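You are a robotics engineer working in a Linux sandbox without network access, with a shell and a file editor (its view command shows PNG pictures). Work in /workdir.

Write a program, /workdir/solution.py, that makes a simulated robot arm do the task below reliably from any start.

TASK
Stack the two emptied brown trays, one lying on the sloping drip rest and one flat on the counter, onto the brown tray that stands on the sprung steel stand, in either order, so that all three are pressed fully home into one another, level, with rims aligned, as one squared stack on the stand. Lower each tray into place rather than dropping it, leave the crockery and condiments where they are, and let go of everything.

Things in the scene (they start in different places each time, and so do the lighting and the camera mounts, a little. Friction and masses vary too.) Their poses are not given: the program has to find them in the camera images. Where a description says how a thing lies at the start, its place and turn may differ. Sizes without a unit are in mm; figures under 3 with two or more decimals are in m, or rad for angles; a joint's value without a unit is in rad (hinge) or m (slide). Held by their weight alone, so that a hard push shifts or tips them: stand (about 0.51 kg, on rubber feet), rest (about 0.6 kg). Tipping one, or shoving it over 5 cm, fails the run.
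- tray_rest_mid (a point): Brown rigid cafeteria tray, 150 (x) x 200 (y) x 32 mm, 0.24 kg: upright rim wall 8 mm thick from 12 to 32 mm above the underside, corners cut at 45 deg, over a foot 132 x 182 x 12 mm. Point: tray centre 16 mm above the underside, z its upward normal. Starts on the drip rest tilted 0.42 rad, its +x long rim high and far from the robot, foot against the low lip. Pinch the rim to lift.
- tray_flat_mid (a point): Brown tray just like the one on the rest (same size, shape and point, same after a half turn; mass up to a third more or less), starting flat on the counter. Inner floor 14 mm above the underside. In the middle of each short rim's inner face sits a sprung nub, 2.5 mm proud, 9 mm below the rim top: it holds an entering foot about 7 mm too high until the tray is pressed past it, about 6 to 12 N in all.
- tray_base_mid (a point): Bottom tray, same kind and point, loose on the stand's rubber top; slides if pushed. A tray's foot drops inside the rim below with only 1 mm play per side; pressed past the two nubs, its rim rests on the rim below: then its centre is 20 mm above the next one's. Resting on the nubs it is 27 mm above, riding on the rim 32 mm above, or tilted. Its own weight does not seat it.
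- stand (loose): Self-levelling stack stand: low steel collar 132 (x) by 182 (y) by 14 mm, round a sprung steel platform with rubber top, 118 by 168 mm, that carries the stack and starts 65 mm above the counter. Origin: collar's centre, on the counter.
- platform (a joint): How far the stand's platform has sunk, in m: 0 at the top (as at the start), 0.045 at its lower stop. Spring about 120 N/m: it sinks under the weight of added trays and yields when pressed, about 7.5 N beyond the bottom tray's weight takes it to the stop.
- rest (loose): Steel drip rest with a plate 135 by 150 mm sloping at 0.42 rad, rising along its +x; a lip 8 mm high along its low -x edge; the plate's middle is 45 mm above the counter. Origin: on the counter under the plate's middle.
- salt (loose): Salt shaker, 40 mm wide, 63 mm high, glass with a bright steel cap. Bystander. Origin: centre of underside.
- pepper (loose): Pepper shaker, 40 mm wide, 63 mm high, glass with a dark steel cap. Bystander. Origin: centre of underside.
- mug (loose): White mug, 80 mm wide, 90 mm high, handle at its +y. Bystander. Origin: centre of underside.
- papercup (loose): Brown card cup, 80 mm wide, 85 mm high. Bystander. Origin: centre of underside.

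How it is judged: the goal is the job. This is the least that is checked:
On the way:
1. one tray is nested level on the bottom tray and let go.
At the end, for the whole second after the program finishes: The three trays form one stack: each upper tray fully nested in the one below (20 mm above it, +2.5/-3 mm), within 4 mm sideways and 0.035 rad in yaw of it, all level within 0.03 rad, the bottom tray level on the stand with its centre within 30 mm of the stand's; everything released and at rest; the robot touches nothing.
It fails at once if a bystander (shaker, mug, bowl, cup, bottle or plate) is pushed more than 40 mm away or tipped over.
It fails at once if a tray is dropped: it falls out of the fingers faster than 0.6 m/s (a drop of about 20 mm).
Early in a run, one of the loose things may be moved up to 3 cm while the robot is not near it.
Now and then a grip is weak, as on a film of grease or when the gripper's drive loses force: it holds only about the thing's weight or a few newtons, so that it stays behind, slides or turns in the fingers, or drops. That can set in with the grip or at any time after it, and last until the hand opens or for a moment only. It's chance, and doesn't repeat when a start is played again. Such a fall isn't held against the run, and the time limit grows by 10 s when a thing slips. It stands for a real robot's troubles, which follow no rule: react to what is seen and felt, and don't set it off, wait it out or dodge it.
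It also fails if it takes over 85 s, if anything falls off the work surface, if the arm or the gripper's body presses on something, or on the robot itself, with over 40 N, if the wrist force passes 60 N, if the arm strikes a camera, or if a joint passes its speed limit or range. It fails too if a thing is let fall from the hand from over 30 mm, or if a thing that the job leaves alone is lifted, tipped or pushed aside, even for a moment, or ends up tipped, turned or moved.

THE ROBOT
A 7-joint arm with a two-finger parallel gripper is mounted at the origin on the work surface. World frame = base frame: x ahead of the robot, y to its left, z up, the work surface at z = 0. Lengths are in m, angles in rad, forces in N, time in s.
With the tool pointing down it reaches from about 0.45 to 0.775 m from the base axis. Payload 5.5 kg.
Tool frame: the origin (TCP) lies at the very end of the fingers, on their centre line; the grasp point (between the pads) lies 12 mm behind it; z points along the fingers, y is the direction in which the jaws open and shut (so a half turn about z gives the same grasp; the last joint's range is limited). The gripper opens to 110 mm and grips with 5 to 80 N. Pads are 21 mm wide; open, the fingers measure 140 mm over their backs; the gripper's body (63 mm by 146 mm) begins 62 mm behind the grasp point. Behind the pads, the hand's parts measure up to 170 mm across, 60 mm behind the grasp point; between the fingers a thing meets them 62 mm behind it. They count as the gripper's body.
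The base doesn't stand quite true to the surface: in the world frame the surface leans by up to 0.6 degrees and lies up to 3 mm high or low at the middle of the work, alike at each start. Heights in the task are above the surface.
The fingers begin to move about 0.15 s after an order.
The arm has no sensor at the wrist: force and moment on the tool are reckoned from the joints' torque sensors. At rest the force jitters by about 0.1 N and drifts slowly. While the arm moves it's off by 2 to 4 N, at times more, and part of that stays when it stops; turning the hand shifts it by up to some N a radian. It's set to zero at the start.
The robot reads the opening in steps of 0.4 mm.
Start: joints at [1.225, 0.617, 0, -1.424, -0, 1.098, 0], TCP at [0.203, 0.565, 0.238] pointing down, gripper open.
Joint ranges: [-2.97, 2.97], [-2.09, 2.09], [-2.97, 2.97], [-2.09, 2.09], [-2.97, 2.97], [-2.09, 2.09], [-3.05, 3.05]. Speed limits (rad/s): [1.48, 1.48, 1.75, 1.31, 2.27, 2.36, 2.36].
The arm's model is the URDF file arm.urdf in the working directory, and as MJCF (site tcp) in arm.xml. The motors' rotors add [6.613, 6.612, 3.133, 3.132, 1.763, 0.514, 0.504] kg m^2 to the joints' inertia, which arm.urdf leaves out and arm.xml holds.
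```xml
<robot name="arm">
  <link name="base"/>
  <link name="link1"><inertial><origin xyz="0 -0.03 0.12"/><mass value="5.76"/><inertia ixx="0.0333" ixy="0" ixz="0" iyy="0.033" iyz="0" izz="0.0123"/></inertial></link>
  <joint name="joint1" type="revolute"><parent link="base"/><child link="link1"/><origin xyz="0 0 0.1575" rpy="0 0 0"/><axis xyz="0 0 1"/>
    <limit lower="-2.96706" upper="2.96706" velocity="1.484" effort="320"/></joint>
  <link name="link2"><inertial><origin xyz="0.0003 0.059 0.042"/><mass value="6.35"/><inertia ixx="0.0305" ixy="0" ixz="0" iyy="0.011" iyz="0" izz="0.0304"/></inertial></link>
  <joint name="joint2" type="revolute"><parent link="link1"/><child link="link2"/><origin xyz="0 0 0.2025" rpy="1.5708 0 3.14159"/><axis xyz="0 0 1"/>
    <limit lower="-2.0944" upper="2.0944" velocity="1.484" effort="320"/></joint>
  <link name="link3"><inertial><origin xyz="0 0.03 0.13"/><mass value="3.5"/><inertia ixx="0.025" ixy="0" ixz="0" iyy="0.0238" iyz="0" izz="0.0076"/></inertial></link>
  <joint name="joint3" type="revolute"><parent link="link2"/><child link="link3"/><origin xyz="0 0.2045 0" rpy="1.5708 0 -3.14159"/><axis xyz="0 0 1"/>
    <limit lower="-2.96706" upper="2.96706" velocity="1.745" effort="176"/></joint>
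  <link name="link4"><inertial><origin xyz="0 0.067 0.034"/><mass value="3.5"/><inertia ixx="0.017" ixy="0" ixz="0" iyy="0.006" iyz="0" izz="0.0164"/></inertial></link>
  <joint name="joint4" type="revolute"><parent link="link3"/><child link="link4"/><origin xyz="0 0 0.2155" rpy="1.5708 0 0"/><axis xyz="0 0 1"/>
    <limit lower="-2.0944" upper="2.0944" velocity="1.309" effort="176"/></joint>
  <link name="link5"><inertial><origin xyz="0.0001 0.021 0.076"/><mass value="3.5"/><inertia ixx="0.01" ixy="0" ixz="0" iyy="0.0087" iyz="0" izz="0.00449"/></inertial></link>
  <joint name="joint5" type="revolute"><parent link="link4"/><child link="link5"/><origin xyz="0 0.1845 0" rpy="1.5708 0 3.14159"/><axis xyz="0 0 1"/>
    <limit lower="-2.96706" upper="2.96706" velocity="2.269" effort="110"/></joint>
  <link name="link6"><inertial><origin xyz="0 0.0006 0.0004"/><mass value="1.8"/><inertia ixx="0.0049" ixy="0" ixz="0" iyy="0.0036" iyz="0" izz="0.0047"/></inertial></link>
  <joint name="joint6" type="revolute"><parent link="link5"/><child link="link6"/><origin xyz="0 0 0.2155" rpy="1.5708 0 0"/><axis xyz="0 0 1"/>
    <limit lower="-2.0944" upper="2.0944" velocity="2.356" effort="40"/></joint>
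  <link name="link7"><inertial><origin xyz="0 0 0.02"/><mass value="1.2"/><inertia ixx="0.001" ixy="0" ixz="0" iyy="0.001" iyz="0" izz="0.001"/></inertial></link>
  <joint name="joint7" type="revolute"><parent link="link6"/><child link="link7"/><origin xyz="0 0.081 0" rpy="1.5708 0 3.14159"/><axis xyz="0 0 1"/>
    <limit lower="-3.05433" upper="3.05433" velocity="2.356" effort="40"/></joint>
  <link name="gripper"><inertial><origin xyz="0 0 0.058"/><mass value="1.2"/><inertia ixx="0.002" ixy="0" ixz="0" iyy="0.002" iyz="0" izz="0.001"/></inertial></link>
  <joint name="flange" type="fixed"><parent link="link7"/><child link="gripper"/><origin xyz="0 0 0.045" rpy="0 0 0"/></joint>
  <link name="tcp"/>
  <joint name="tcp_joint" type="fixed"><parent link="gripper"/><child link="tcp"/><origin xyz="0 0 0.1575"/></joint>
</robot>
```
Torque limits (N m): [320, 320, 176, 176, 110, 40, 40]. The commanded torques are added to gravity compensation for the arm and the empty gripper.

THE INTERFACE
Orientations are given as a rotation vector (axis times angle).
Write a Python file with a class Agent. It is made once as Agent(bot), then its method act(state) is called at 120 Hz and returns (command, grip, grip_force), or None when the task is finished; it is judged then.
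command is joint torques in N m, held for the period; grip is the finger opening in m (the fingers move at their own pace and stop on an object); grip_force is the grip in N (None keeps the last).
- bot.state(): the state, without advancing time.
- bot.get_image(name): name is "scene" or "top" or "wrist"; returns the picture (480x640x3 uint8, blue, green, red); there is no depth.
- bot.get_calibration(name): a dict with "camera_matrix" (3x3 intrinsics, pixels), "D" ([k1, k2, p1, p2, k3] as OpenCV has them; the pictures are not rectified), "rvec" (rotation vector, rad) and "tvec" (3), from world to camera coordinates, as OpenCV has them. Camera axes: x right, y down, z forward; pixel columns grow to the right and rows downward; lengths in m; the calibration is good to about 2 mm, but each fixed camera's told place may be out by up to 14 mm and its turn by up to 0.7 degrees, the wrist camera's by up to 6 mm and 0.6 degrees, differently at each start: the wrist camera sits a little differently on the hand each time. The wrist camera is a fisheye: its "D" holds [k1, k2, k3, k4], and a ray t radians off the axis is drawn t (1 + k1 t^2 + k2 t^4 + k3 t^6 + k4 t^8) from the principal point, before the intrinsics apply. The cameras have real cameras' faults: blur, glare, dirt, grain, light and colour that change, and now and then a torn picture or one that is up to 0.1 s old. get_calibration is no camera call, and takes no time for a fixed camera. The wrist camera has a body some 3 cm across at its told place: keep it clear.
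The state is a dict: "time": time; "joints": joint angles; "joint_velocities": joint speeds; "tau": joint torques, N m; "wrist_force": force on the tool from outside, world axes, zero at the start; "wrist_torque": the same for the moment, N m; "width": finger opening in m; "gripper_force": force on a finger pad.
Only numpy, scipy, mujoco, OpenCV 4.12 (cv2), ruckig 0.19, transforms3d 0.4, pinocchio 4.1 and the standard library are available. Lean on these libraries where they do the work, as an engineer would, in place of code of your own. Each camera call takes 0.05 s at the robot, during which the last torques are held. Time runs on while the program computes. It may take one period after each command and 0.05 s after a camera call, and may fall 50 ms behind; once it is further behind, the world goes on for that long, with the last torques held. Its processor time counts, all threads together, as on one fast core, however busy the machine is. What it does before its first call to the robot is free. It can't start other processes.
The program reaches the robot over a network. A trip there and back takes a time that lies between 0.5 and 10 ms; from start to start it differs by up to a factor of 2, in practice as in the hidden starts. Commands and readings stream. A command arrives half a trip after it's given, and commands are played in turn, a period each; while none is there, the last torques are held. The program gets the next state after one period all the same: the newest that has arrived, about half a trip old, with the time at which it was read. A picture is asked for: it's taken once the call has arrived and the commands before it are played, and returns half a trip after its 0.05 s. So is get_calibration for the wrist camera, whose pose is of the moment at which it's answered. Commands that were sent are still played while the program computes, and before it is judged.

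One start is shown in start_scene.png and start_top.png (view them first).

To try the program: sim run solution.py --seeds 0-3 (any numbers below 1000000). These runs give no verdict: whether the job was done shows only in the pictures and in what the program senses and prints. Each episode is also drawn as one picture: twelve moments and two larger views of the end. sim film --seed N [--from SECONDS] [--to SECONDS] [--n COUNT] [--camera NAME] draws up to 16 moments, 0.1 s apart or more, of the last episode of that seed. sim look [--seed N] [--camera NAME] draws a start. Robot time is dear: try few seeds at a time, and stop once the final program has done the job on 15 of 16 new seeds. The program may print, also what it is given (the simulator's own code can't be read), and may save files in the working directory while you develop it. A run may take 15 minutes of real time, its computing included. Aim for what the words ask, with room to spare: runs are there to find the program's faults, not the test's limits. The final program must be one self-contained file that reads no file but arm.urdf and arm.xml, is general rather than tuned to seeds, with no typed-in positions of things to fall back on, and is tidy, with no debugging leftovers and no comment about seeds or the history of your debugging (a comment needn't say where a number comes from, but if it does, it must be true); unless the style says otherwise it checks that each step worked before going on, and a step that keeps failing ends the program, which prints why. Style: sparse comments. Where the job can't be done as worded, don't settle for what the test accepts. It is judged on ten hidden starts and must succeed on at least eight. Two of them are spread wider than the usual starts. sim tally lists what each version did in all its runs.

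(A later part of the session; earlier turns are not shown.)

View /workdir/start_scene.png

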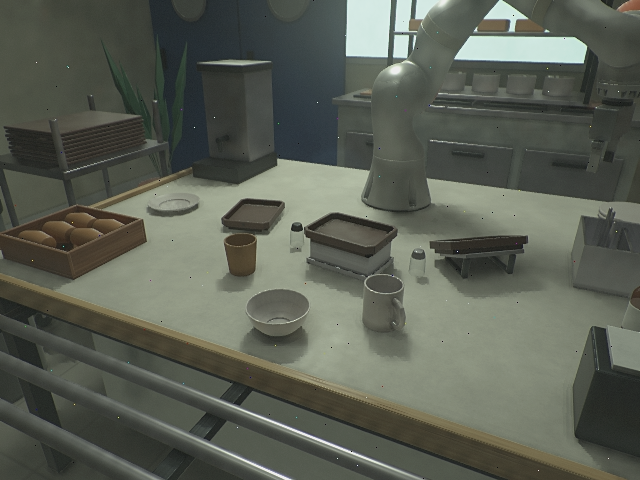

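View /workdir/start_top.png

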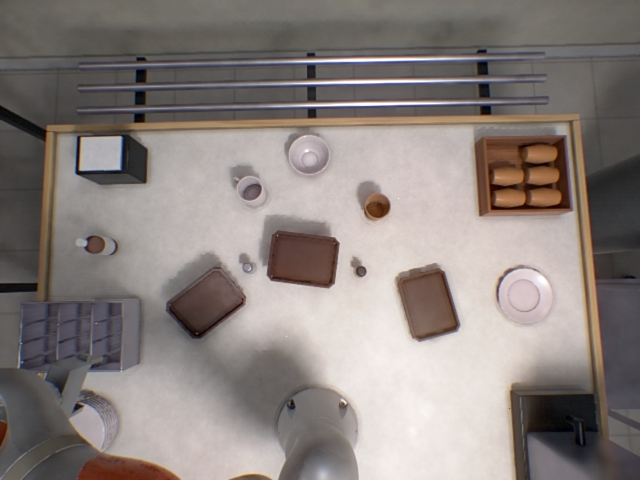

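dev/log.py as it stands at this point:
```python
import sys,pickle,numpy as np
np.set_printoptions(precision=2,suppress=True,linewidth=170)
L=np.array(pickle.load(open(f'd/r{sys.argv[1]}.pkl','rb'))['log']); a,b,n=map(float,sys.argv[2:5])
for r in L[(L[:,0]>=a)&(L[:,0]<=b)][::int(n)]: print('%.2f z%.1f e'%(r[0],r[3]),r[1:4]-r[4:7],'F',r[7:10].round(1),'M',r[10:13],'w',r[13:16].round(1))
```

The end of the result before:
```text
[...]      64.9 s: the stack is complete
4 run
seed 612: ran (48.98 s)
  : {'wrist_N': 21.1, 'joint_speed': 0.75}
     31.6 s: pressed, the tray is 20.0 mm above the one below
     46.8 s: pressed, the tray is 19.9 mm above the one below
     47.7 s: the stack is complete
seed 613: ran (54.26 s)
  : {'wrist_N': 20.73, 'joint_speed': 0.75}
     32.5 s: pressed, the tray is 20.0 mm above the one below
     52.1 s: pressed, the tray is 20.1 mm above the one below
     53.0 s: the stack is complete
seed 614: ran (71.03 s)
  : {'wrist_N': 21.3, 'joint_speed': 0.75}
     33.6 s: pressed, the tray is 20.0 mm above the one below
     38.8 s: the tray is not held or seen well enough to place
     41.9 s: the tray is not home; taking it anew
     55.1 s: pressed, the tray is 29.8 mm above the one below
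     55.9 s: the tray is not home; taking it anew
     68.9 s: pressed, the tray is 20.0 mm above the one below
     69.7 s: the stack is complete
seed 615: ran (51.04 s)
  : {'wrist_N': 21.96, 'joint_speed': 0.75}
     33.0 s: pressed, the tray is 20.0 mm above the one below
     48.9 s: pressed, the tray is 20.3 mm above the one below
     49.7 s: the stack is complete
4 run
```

```bash
cd /workdir; python3 dev/log.py eb44 45.1 46.35 4 | cut -d' ' -f1,2,3- | sed 's/ e .* F/ F/'; echo; python3 dev/log.py eb44 52.6 53.9 5| sed 's/ e .* F/ F/'; cat > dev/by.py <<'E'
import subprocess,cv2,numpy as np,glob,sys
def film(s,a,b,n,c): return cv2.imread(subprocess.check_output(f'sim film --seed {s} --from {a} --to {b} --n {n} --camera {c}',shell=True,text=True).split()[-1])
if __name__=='__main__':
    out=[]
    for s in range(int(sys.argv[1]),int(sys.argv[1])+16):
        a=film(s,0,0,1,'top')[:450,:600]; b=cv2.imread(sorted(glob.glob(f'pics/film_*_{s}.png'))[-1])[675:,600:]
        im=np.vstack([a[105:325,55:535],b[105:325,55:535]]); cv2.putText(im,str(s),(200,215),0,.7,(0,0,255),2); out.append(im)
    cv2.imwrite('m.png',np.vstack([np.hstack(out[i:i+4]) for i in range(0,16,4)]))
E
python3 dev/by.py 600; python3 - <<'E'
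import sys; sys.path.insert(0,'dev')
from by import *
o=[film(s,t-1.0,t,6,'wrist') for s,t in((600,37.2),(611,46.1),(614,38.8))]; print([i.shape for i in o]); cv2.imwrite('m0.png',np.vstack(o))
E
```

View /workdir/m.png

View /workdir/m0.png

```text
45.10 z89.8 F [ 1.1 -1.5 -0.6] M [ 0.41  0.8  -0.09] w [33.9  0.   0. ]
45.13 z89.8 F [ 1.  -1.5 -0.6] M [ 0.41  0.77 -0.1 ] w [33.9  0.   0. ]
45.17 z89.8 F [ 0.9 -1.7 -0.7] M [ 0.38  0.76 -0.1 ] w [32.3  0.   0. ]
45.20 z89.8 F [ 0.8 -1.5 -0.9] M [ 0.4   0.76 -0.13] w [24.8  0.   0. ]
45.23 z89.8 F [ 0.6 -1.4 -0.8] M [ 0.42  0.72 -0.13] w [14.2  0.   0. ]
45.27 z89.9 F [ 2.5 -2.2  2.8] M [ 0.36  0.3  -0.12] w [ 8.3 20.   0. ]
45.30 z90.0 F [ 0.9 -1.3 -0.8] M [ 0.35  0.62 -0.06] w [ 8.3 19.9  0. ]
45.33 z90.0 F [ 1.5 -1.1  0.3] M [ 0.39  0.46 -0.03] w [ 8.3 19.9  0. ]
45.37 z90.0 F [ 1.5 -1.3  0.1] M [ 0.33  0.48 -0.05] w [ 8.3 19.9  0. ]
45.40 z89.9 F [ 1.5 -1.3  0.4] M [ 0.31  0.49 -0.04] w [ 8.3 19.9  0. ]
45.43 z90.0 F [ 5.1 -1.1  3.1] M [ 0.19 -0.65  0.  ] w [ 7.5 70.1  0. ]
45.47 z90.0 F [ 2.4 -0.5 -0.8] M [0.17 0.49 0.05] w [ 7.9 28.8  0. ]
45.50 z90.0 F [ 2.9 -0.4  1.4] M [0.1  0.12 0.07] w [ 7.9 22.8  0. ]
45.53 z90.0 F [ 2.7 -0.6  1.5] M [0.06 0.07 0.03] w [ 7.9 21.5  0. ]
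45.57 z90.0 F [ 2.8 -0.5  1.4] M [0.09 0.08 0.01] w [ 7.9 21.2  0. ]
45.60 z90.0 F [ 3.2 -0.4  1.3] M [ 0.09 -0.02  0.02] w [ 7.9 21.1  0. ]
45.63 z90.0 F [ 3.  -0.5  1.9] M [ 0.03 -0.07  0.01] w [ 7.9 21.1  0. ]
45.67 z90.0 F [ 3.2 -0.2  1.8] M [0.03 0.01 0.06] w [ 7.9 21.1  0. ]
45.70 z90.0 F [ 3.3 -0.4  2.1] M [0.01 0.02 0.07] w [ 7.9 21.1  0. ]
45.73 z90.0 F [ 3.4 -0.4  2. ] M [0.01 0.01 0.09] w [ 7.9 21.1  0. ]
45.77 z90.0 F [ 3.5 -0.5  1.3] M [-0.01  0.05  0.08] w [ 7.9 21.1  0. ]
45.80 z90.1 F [ 3.6 -0.1 -3.1] M [-0.04  0.67  0.22] w [ 7.9 21.1  0. ]
45.83 z90.7 F [ 3.7  0.  -3.9] M [-0.04  0.8   0.25] w [ 7.9 21.1  0. ]
45.87 z92.1 F [ 1.5 -0.2 -6. ] M [0.25 1.29 0.15] w [ 7.9 21.1  0. ]
45.90 z94.4 F [ 0.2  0.7 -5. ] M [0.08 1.15 0.19] w [ 7.9 21.1  0. ]
45.93 z97.6 F [ 0.8 -1.  -4.8] M [0.43 1.45 0.08] w [ 7.9 21.1  0. ]
45.97 z101.3 F [ 0.5 -0.6 -2.9] M [0.28 1.29 0.08] w [ 7.5 21.1  0. ]
46.00 z105.3 F [ 2.1  0.4 -2.3] M [0.1  0.64 0.14] w [ 6.7 14.8  0. ]
46.03 z108.7 F [0.7 0.1 4.8] M [0.14 0.8  0.12] w [3.2 0.  0. ]
46.07 z109.7 F [ 2.  -0.5  2.9] M [0.07 0.79 0.13] w [1.6 0.  0. ]
46.10 z109.5 F [ 1.9 -0.4 -0.2] M [0.13 0.84 0.12] w [0.8 0.  0. ]
46.13 z109.5 F [ 2.1 -0.4 -0.1] M [0.09 0.86 0.13] w [0.4 0.  0. ]
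46.17 z109.6 F [ 1.5 -0.4 -0.3] M [0.15 0.82 0.09] w [0.4 0.  0. ]
46.20 z109.7 F [ 1.5 -0.3 -0.6] M [0.16 0.88 0.1 ] w [0.4 0.  0. ]
46.23 z109.7 F [ 1.6 -0.1 -0.9] M [0.14 0.91 0.12] w [0.4 0.  0. ]
46.27 z109.7 F [ 1.5 -0.2 -0.9] M [0.15 0.9  0.12] w [0.4 0.  0. ]
46.30 z109.7 F [ 1.2  0.1 -1. ] M [0.14 0.88 0.13] w [0.4 0.  0. ]
46.33 z109.7 F [ 1.1  0.  -1.2] M [0.13 0.9  0.11] w [0.4 0.  0. ]

52.60 z89.9 F [ 0.6  0.  -0.6] M [0.1  0.71 0.06] w [33.9  0.   0. ]
52.64 z89.9 F [ 0.5  0.  -0.6] M [0.1  0.68 0.04] w [33.5  0.   0. ]
52.68 z89.9 F [ 0.1 -0.3 -0.8] M [0.09 0.68 0.02] w [24.8  0.   0. ]
52.73 z89.9 F [ 0.6  0.2 -0.7] M [0.12 0.71 0.05] w [11.8  0.   0. ]
52.77 z90.0 F [ 0.5  0.2 -1.3] M [-0.02  0.74  0.13] w [ 8.3 19.9  0. ]
52.81 z90.0 F [ 1.8  0.7 -0.1] M [-0.03  0.41  0.17] w [ 8.3 19.9  0. ]
52.85 z90.0 F [1.4 0.8 0.1] M [-0.01  0.46  0.18] w [ 8.3 19.9  0. ]
52.89 z90.0 F [1.5 0.8 0.1] M [-0.03  0.44  0.17] w [ 8.3 19.9  0. ]
52.93 z90.0 F [1.6 0.2 1.7] M [0.1  0.42 0.16] w [ 7.5 69.6  0. ]
52.98 z90.0 F [2.9 0.2 0.4] M [0.05 0.31 0.19] w [ 7.5 69.6  0. ]
53.02 z90.0 F [ 2.8 -0.2  0.4] M [0.05 0.31 0.13] w [ 7.5 69.6  0. ]
53.06 z90.0 F [2.9 0.  0.8] M [0.1  0.29 0.14] w [ 7.5 69.6  0. ]
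53.10 z90.0 F [ 2.9 -0.3  1.3] M [0.05 0.29 0.13] w [ 7.5 69.6  0. ]
53.14 z90.0 F [ 3.3 -0.2  1.2] M [0.01 0.19 0.13] w [ 7.5 69.6  0. ]
53.18 z90.0 F [3.5 0.  1.5] M [0.08 0.14 0.13] w [ 7.5 69.6  0. ]
53.23 z90.0 F [ 3.7 -0.1  1.7] M [0.02 0.1  0.13] w [ 7.5 69.6  0. ]
53.27 z90.1 F [ 3.4 -0.1 -3.4] M [0.02 0.49 0.14] w [ 7.5 69.6  0. ]
53.31 z90.5 F [ 2.   0.1 -6.4] M [0.1  0.64 0.09] w [ 7.5 69.6  0. ]
53.35 z92.1 F [ 1.9 -0.4 -5.4] M [0.17 0.97 0.09] w [ 7.5 69.5  0. ]
53.39 z95.2 F [ 1.5 -0.3 -6. ] M [0.18 0.92 0.09] w [ 7.5 69.6  0. ]
53.43 z99.5 F [ 2.   0.2 -6. ] M [0.16 1.16 0.18] w [ 7.5 69.6  0. ]
53.48 z104.4 F [ 1.1  1.  -5.4] M [0.06 1.03 0.22] w [ 7.5 69.6  0. ]
53.52 z109.3 F [ 1.  -0.8 -4. ] M [0.3  0.97 0.  ] w [ 7.5 69.6  0. ]
53.56 z113.6 F [ 1.9 -1.4 -3.1] M [0.37 1.11 0.06] w [ 7.5 69.6  0. ]
53.60 z116.7 F [ 1.3 -0.8 -3.1] M [0.44 1.   0.01] w [ 7.5 69.6  0. ]
53.64 z118.4 F [ 1.3 -0.5 -3.1] M [0.27 0.98 0.06] w [ 7.5 69.6  0. ]
53.68 z119.0 F [ 1.6 -0.9 -3.9] M [0.34 1.   0.04] w [ 7.5 69.6  0. ]
53.73 z119.1 F [ 1.9 -1.1 -4.7] M [0.36 1.07 0.07] w [ 7.5 69.6  0. ]
53.77 z119.2 F [ 1.6 -0.4 -5.5] M [0.34 1.14 0.11] w [ 7.5 69.6  0. ]
53.81 z119.4 F [ 0.8  0.9 -5.8] M [0.25 1.1  0.14] w [ 7.5 69.6  0. ]
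53.85 z120.0 F [ 1.   0.5 -5.6] M [0.26 1.17 0.17] w [ 7.5 69.6  0. ]
53.89 z121.0 F [-0.9 -0.2 -5.2] M [ 0.25  0.85 -0.04] w [ 7.5 69.6  0. ]
[(600, 1200, 3), (600, 1200, 3), (600, 1200, 3)]
```

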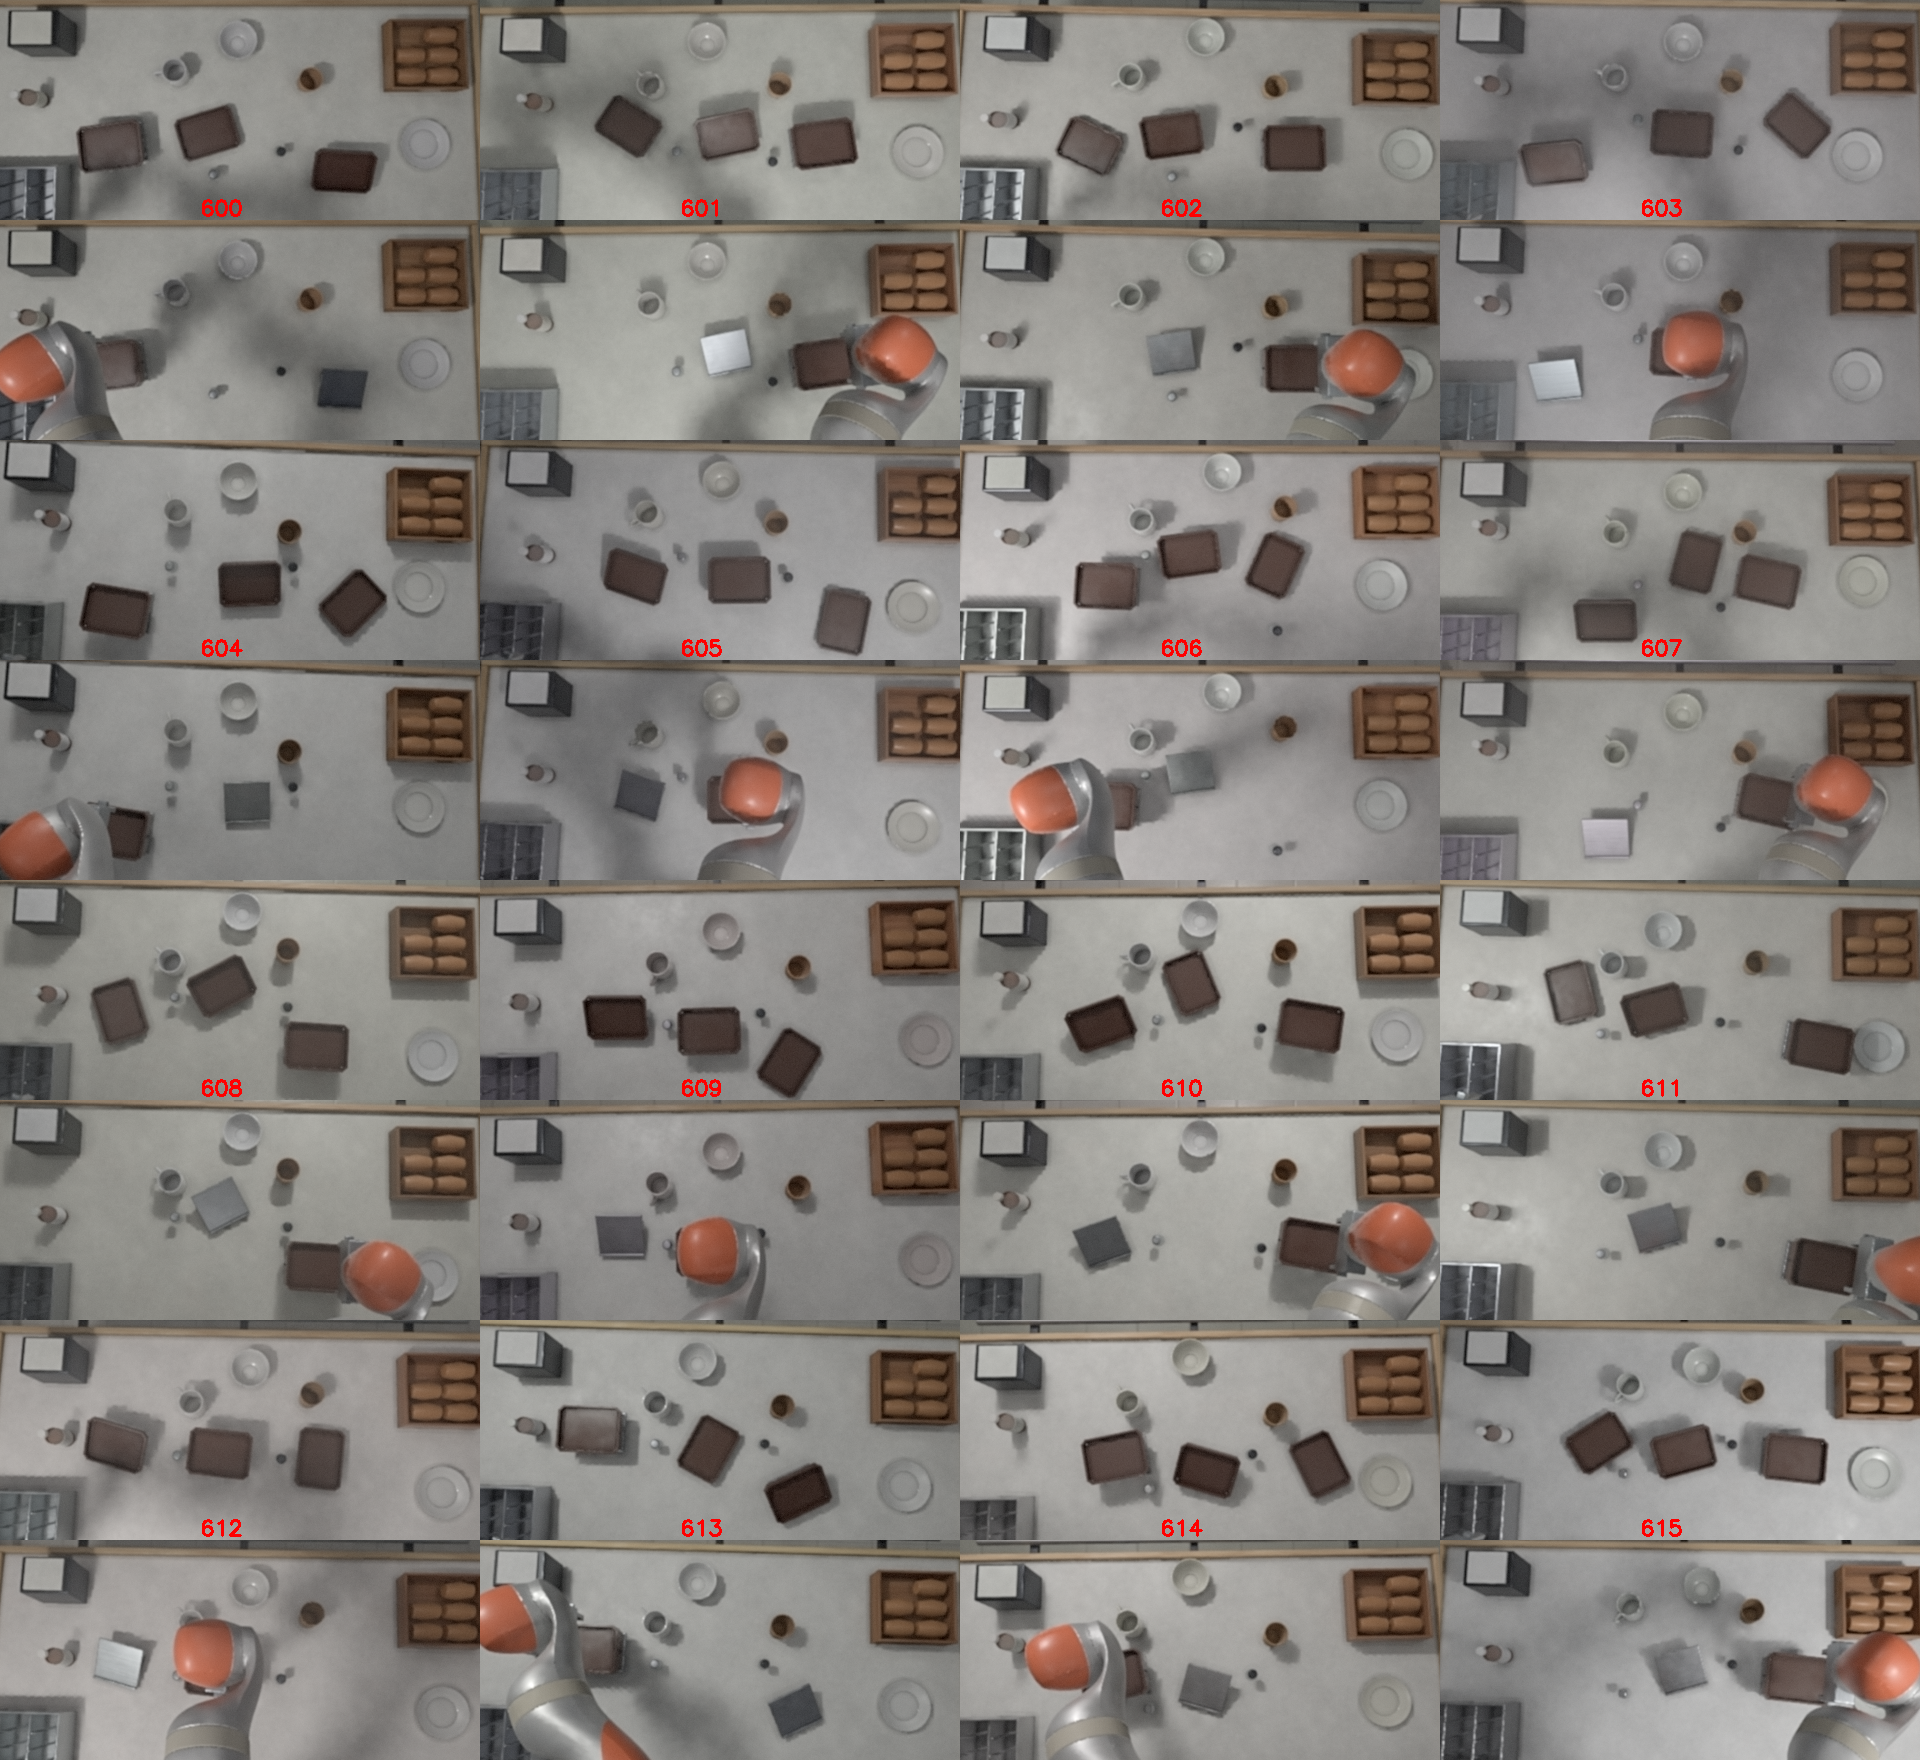

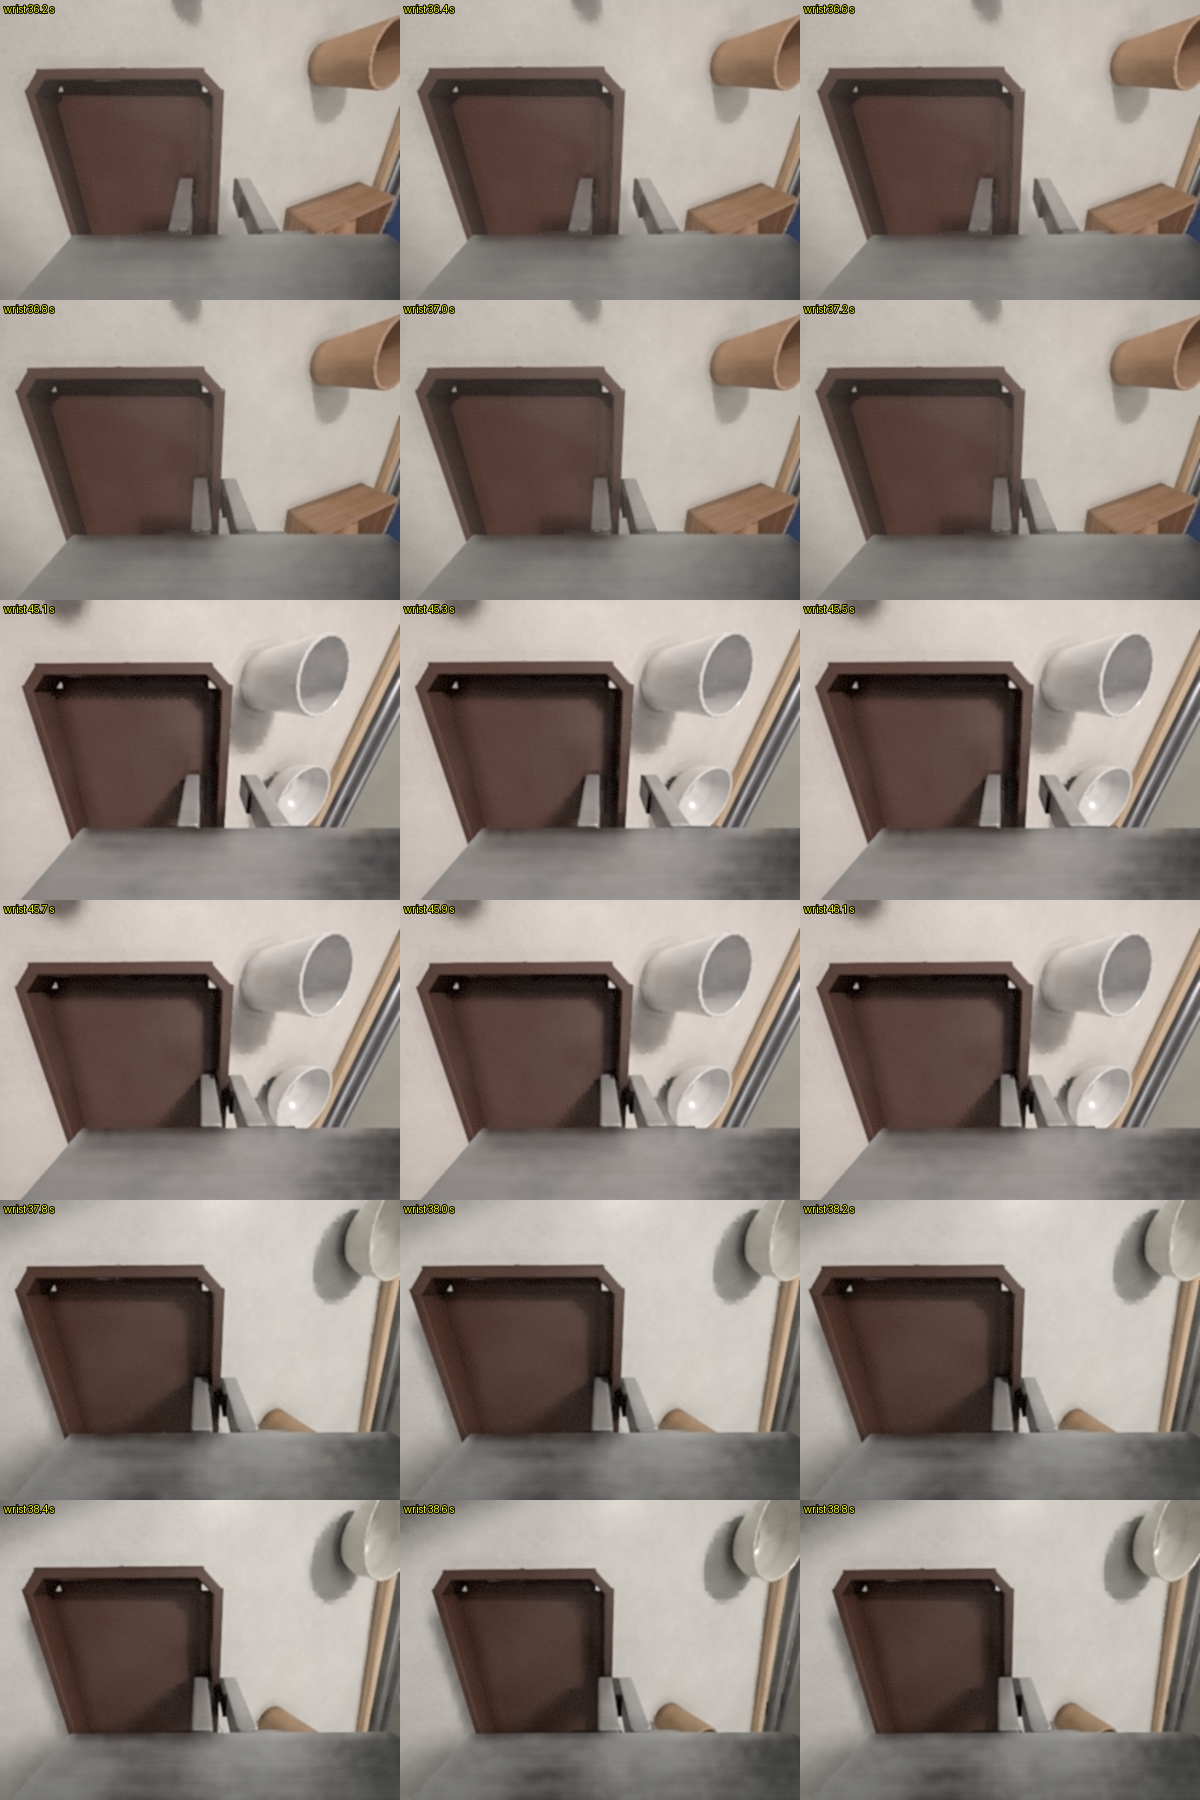

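```bash
cd /workdir; python3 - <<'E'
import cv2,glob,numpy as np,re
o=[cv2.resize(cv2.imread(sorted(glob.glob(f'pics/film_*_{s}.png'))[-1])[510:620,960:1200],None,fx=2,fy=2,interpolation=cv2.INTER_CUBIC) for s in range(600,616)]
cv2.imwrite('m.png',np.vstack([np.hstack(o[i:i+4]) for i in range(0,16,4)]))
s=open('solution.py').read()
print('unused',[n for n in set(re.findall(r'def (\w+)',s)+re.findall(r'\b[A-Z_]{4,}\b',s)) if len(re.findall(r'\b'+n+r'\b',s))<2], re.findall(r'.*(?:seed|pickle|open\().*',s))
E
md5sum solution.py; wc -l solution.py; sim tally | tail -30
```

View /workdir/m.png

```text
unused ['BORDER_REPLICATE', 'MORPH_CLOSE', 'MORPH_GRADIENT', 'act', 'INTER_LINEAR'] []
2dc80f82953892e11590fce384f97a0e  solution.py
942 solution.py
versions 1-11: 31 runs
version 12, dev/test.py: 1 runs, on seeds 201; peak wrist force 21 N, highest fall 0 mm, largest shift of a thing to be left alone 0 mm
version 13, dev/test.py: 1 runs, on seeds 201; peak wrist force 21 N, highest fall 0 mm, largest shift of a thing to be left alone 0 mm
version 14, solution.py: 8 runs, on seeds 300-307; peak wrist force 21 N, highest fall 0 mm, largest shift of a thing to be left alone 1 mm
version 15, dev/test.py: 2 runs, on seeds 302,304; peak wrist force 22 N, highest fall 0 mm, largest shift of a thing to be left alone 1 mm
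version 16, dev/test.py: 1 runs, on seeds 304; peak wrist force 22 N, highest fall 0 mm, largest shift of a thing to be left alone 0 mm
version 17, solution.py: 16 runs, on seeds 400-415; peak wrist force 26 N, highest fall 0 mm, largest shift of a thing to be left alone 1 mm
version 18, dev/test_short.py: 1 runs, on seeds 414; peak wrist force 45 N, highest fall 0 mm, largest shift of a thing to be left alone 0 mm
version 19, dev/test.py: 1 runs, on seeds 414; peak wrist force 20 N, highest fall 0 mm, largest shift of a thing to be left alone 0 mm
version 20, dev/test.py: 1 runs, on seeds 414; peak wrist force 20 N, highest fall 0 mm, largest shift of a thing to be left alone 2 mm
version 21, solution.py: 12 runs, on seeds 500-511; peak wrist force 22 N, highest fall 1 mm, largest shift of a thing to be left alone 1 mm
version 22, dev/test_short.py: 1 runs, on seeds 511; peak wrist force 20 N, highest fall 0 mm, largest shift of a thing to be left alone 0 mm
version 23, solution.py as it stands: 17 runs, on seeds 511,600-615; peak wrist force 22 N, highest fall 1 mm, largest shift of a thing to be left alone 1 mm
```

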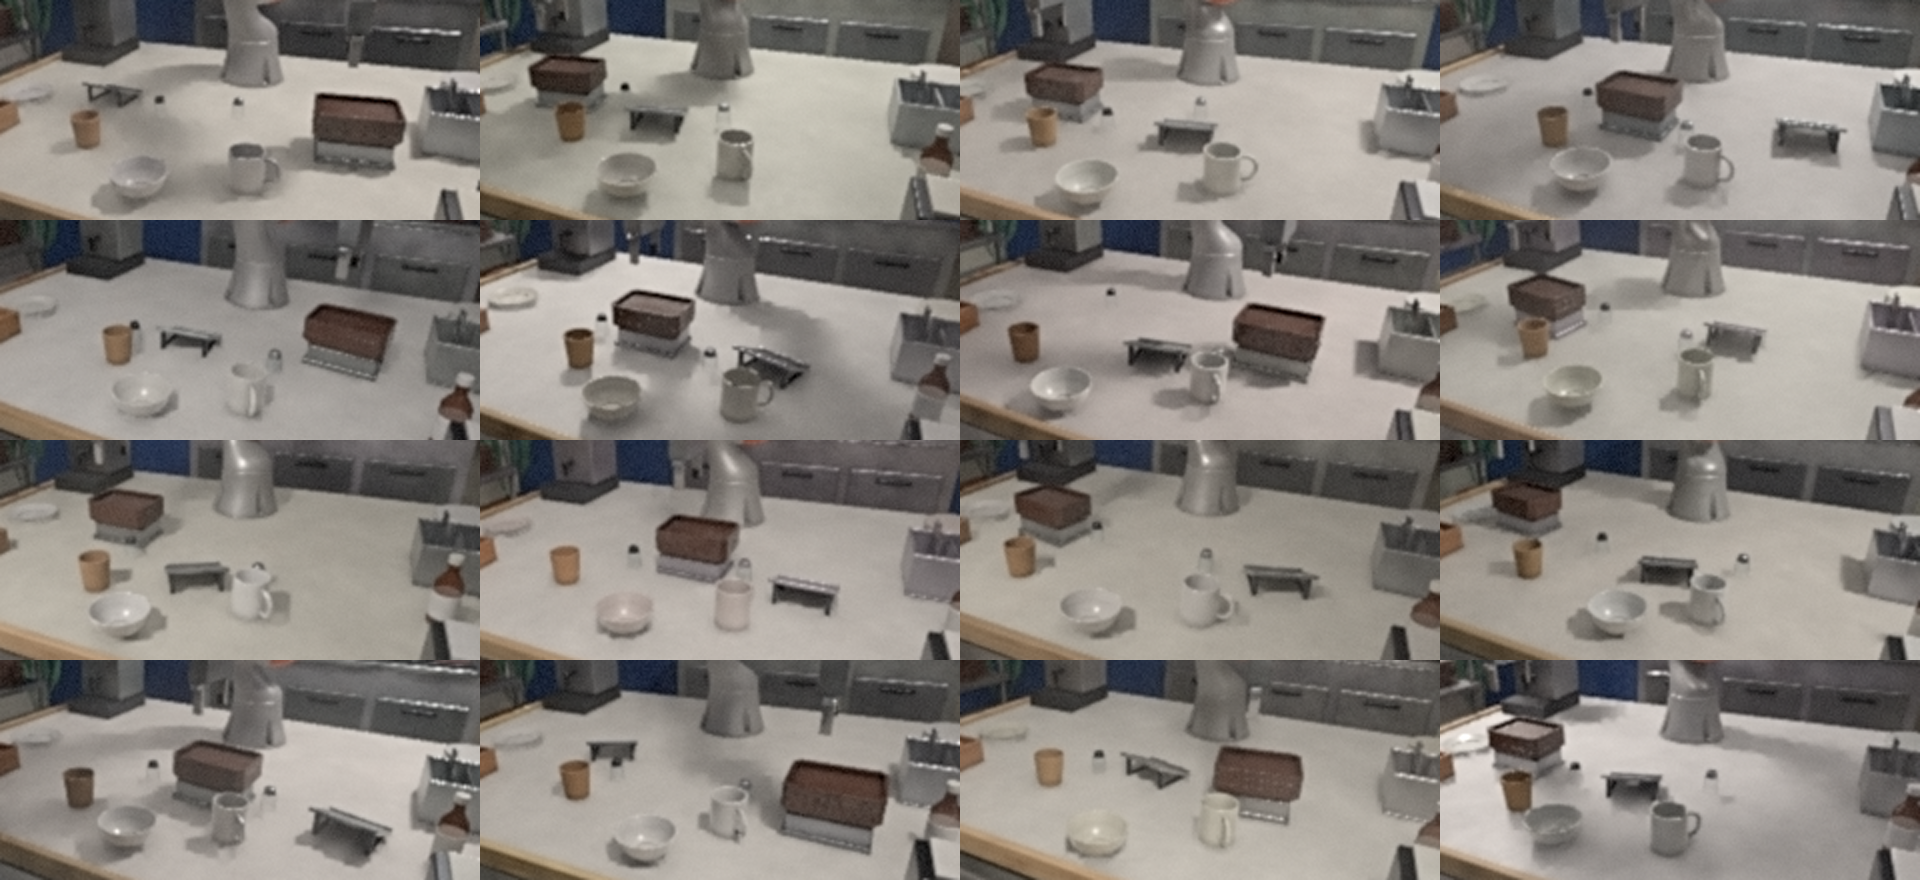

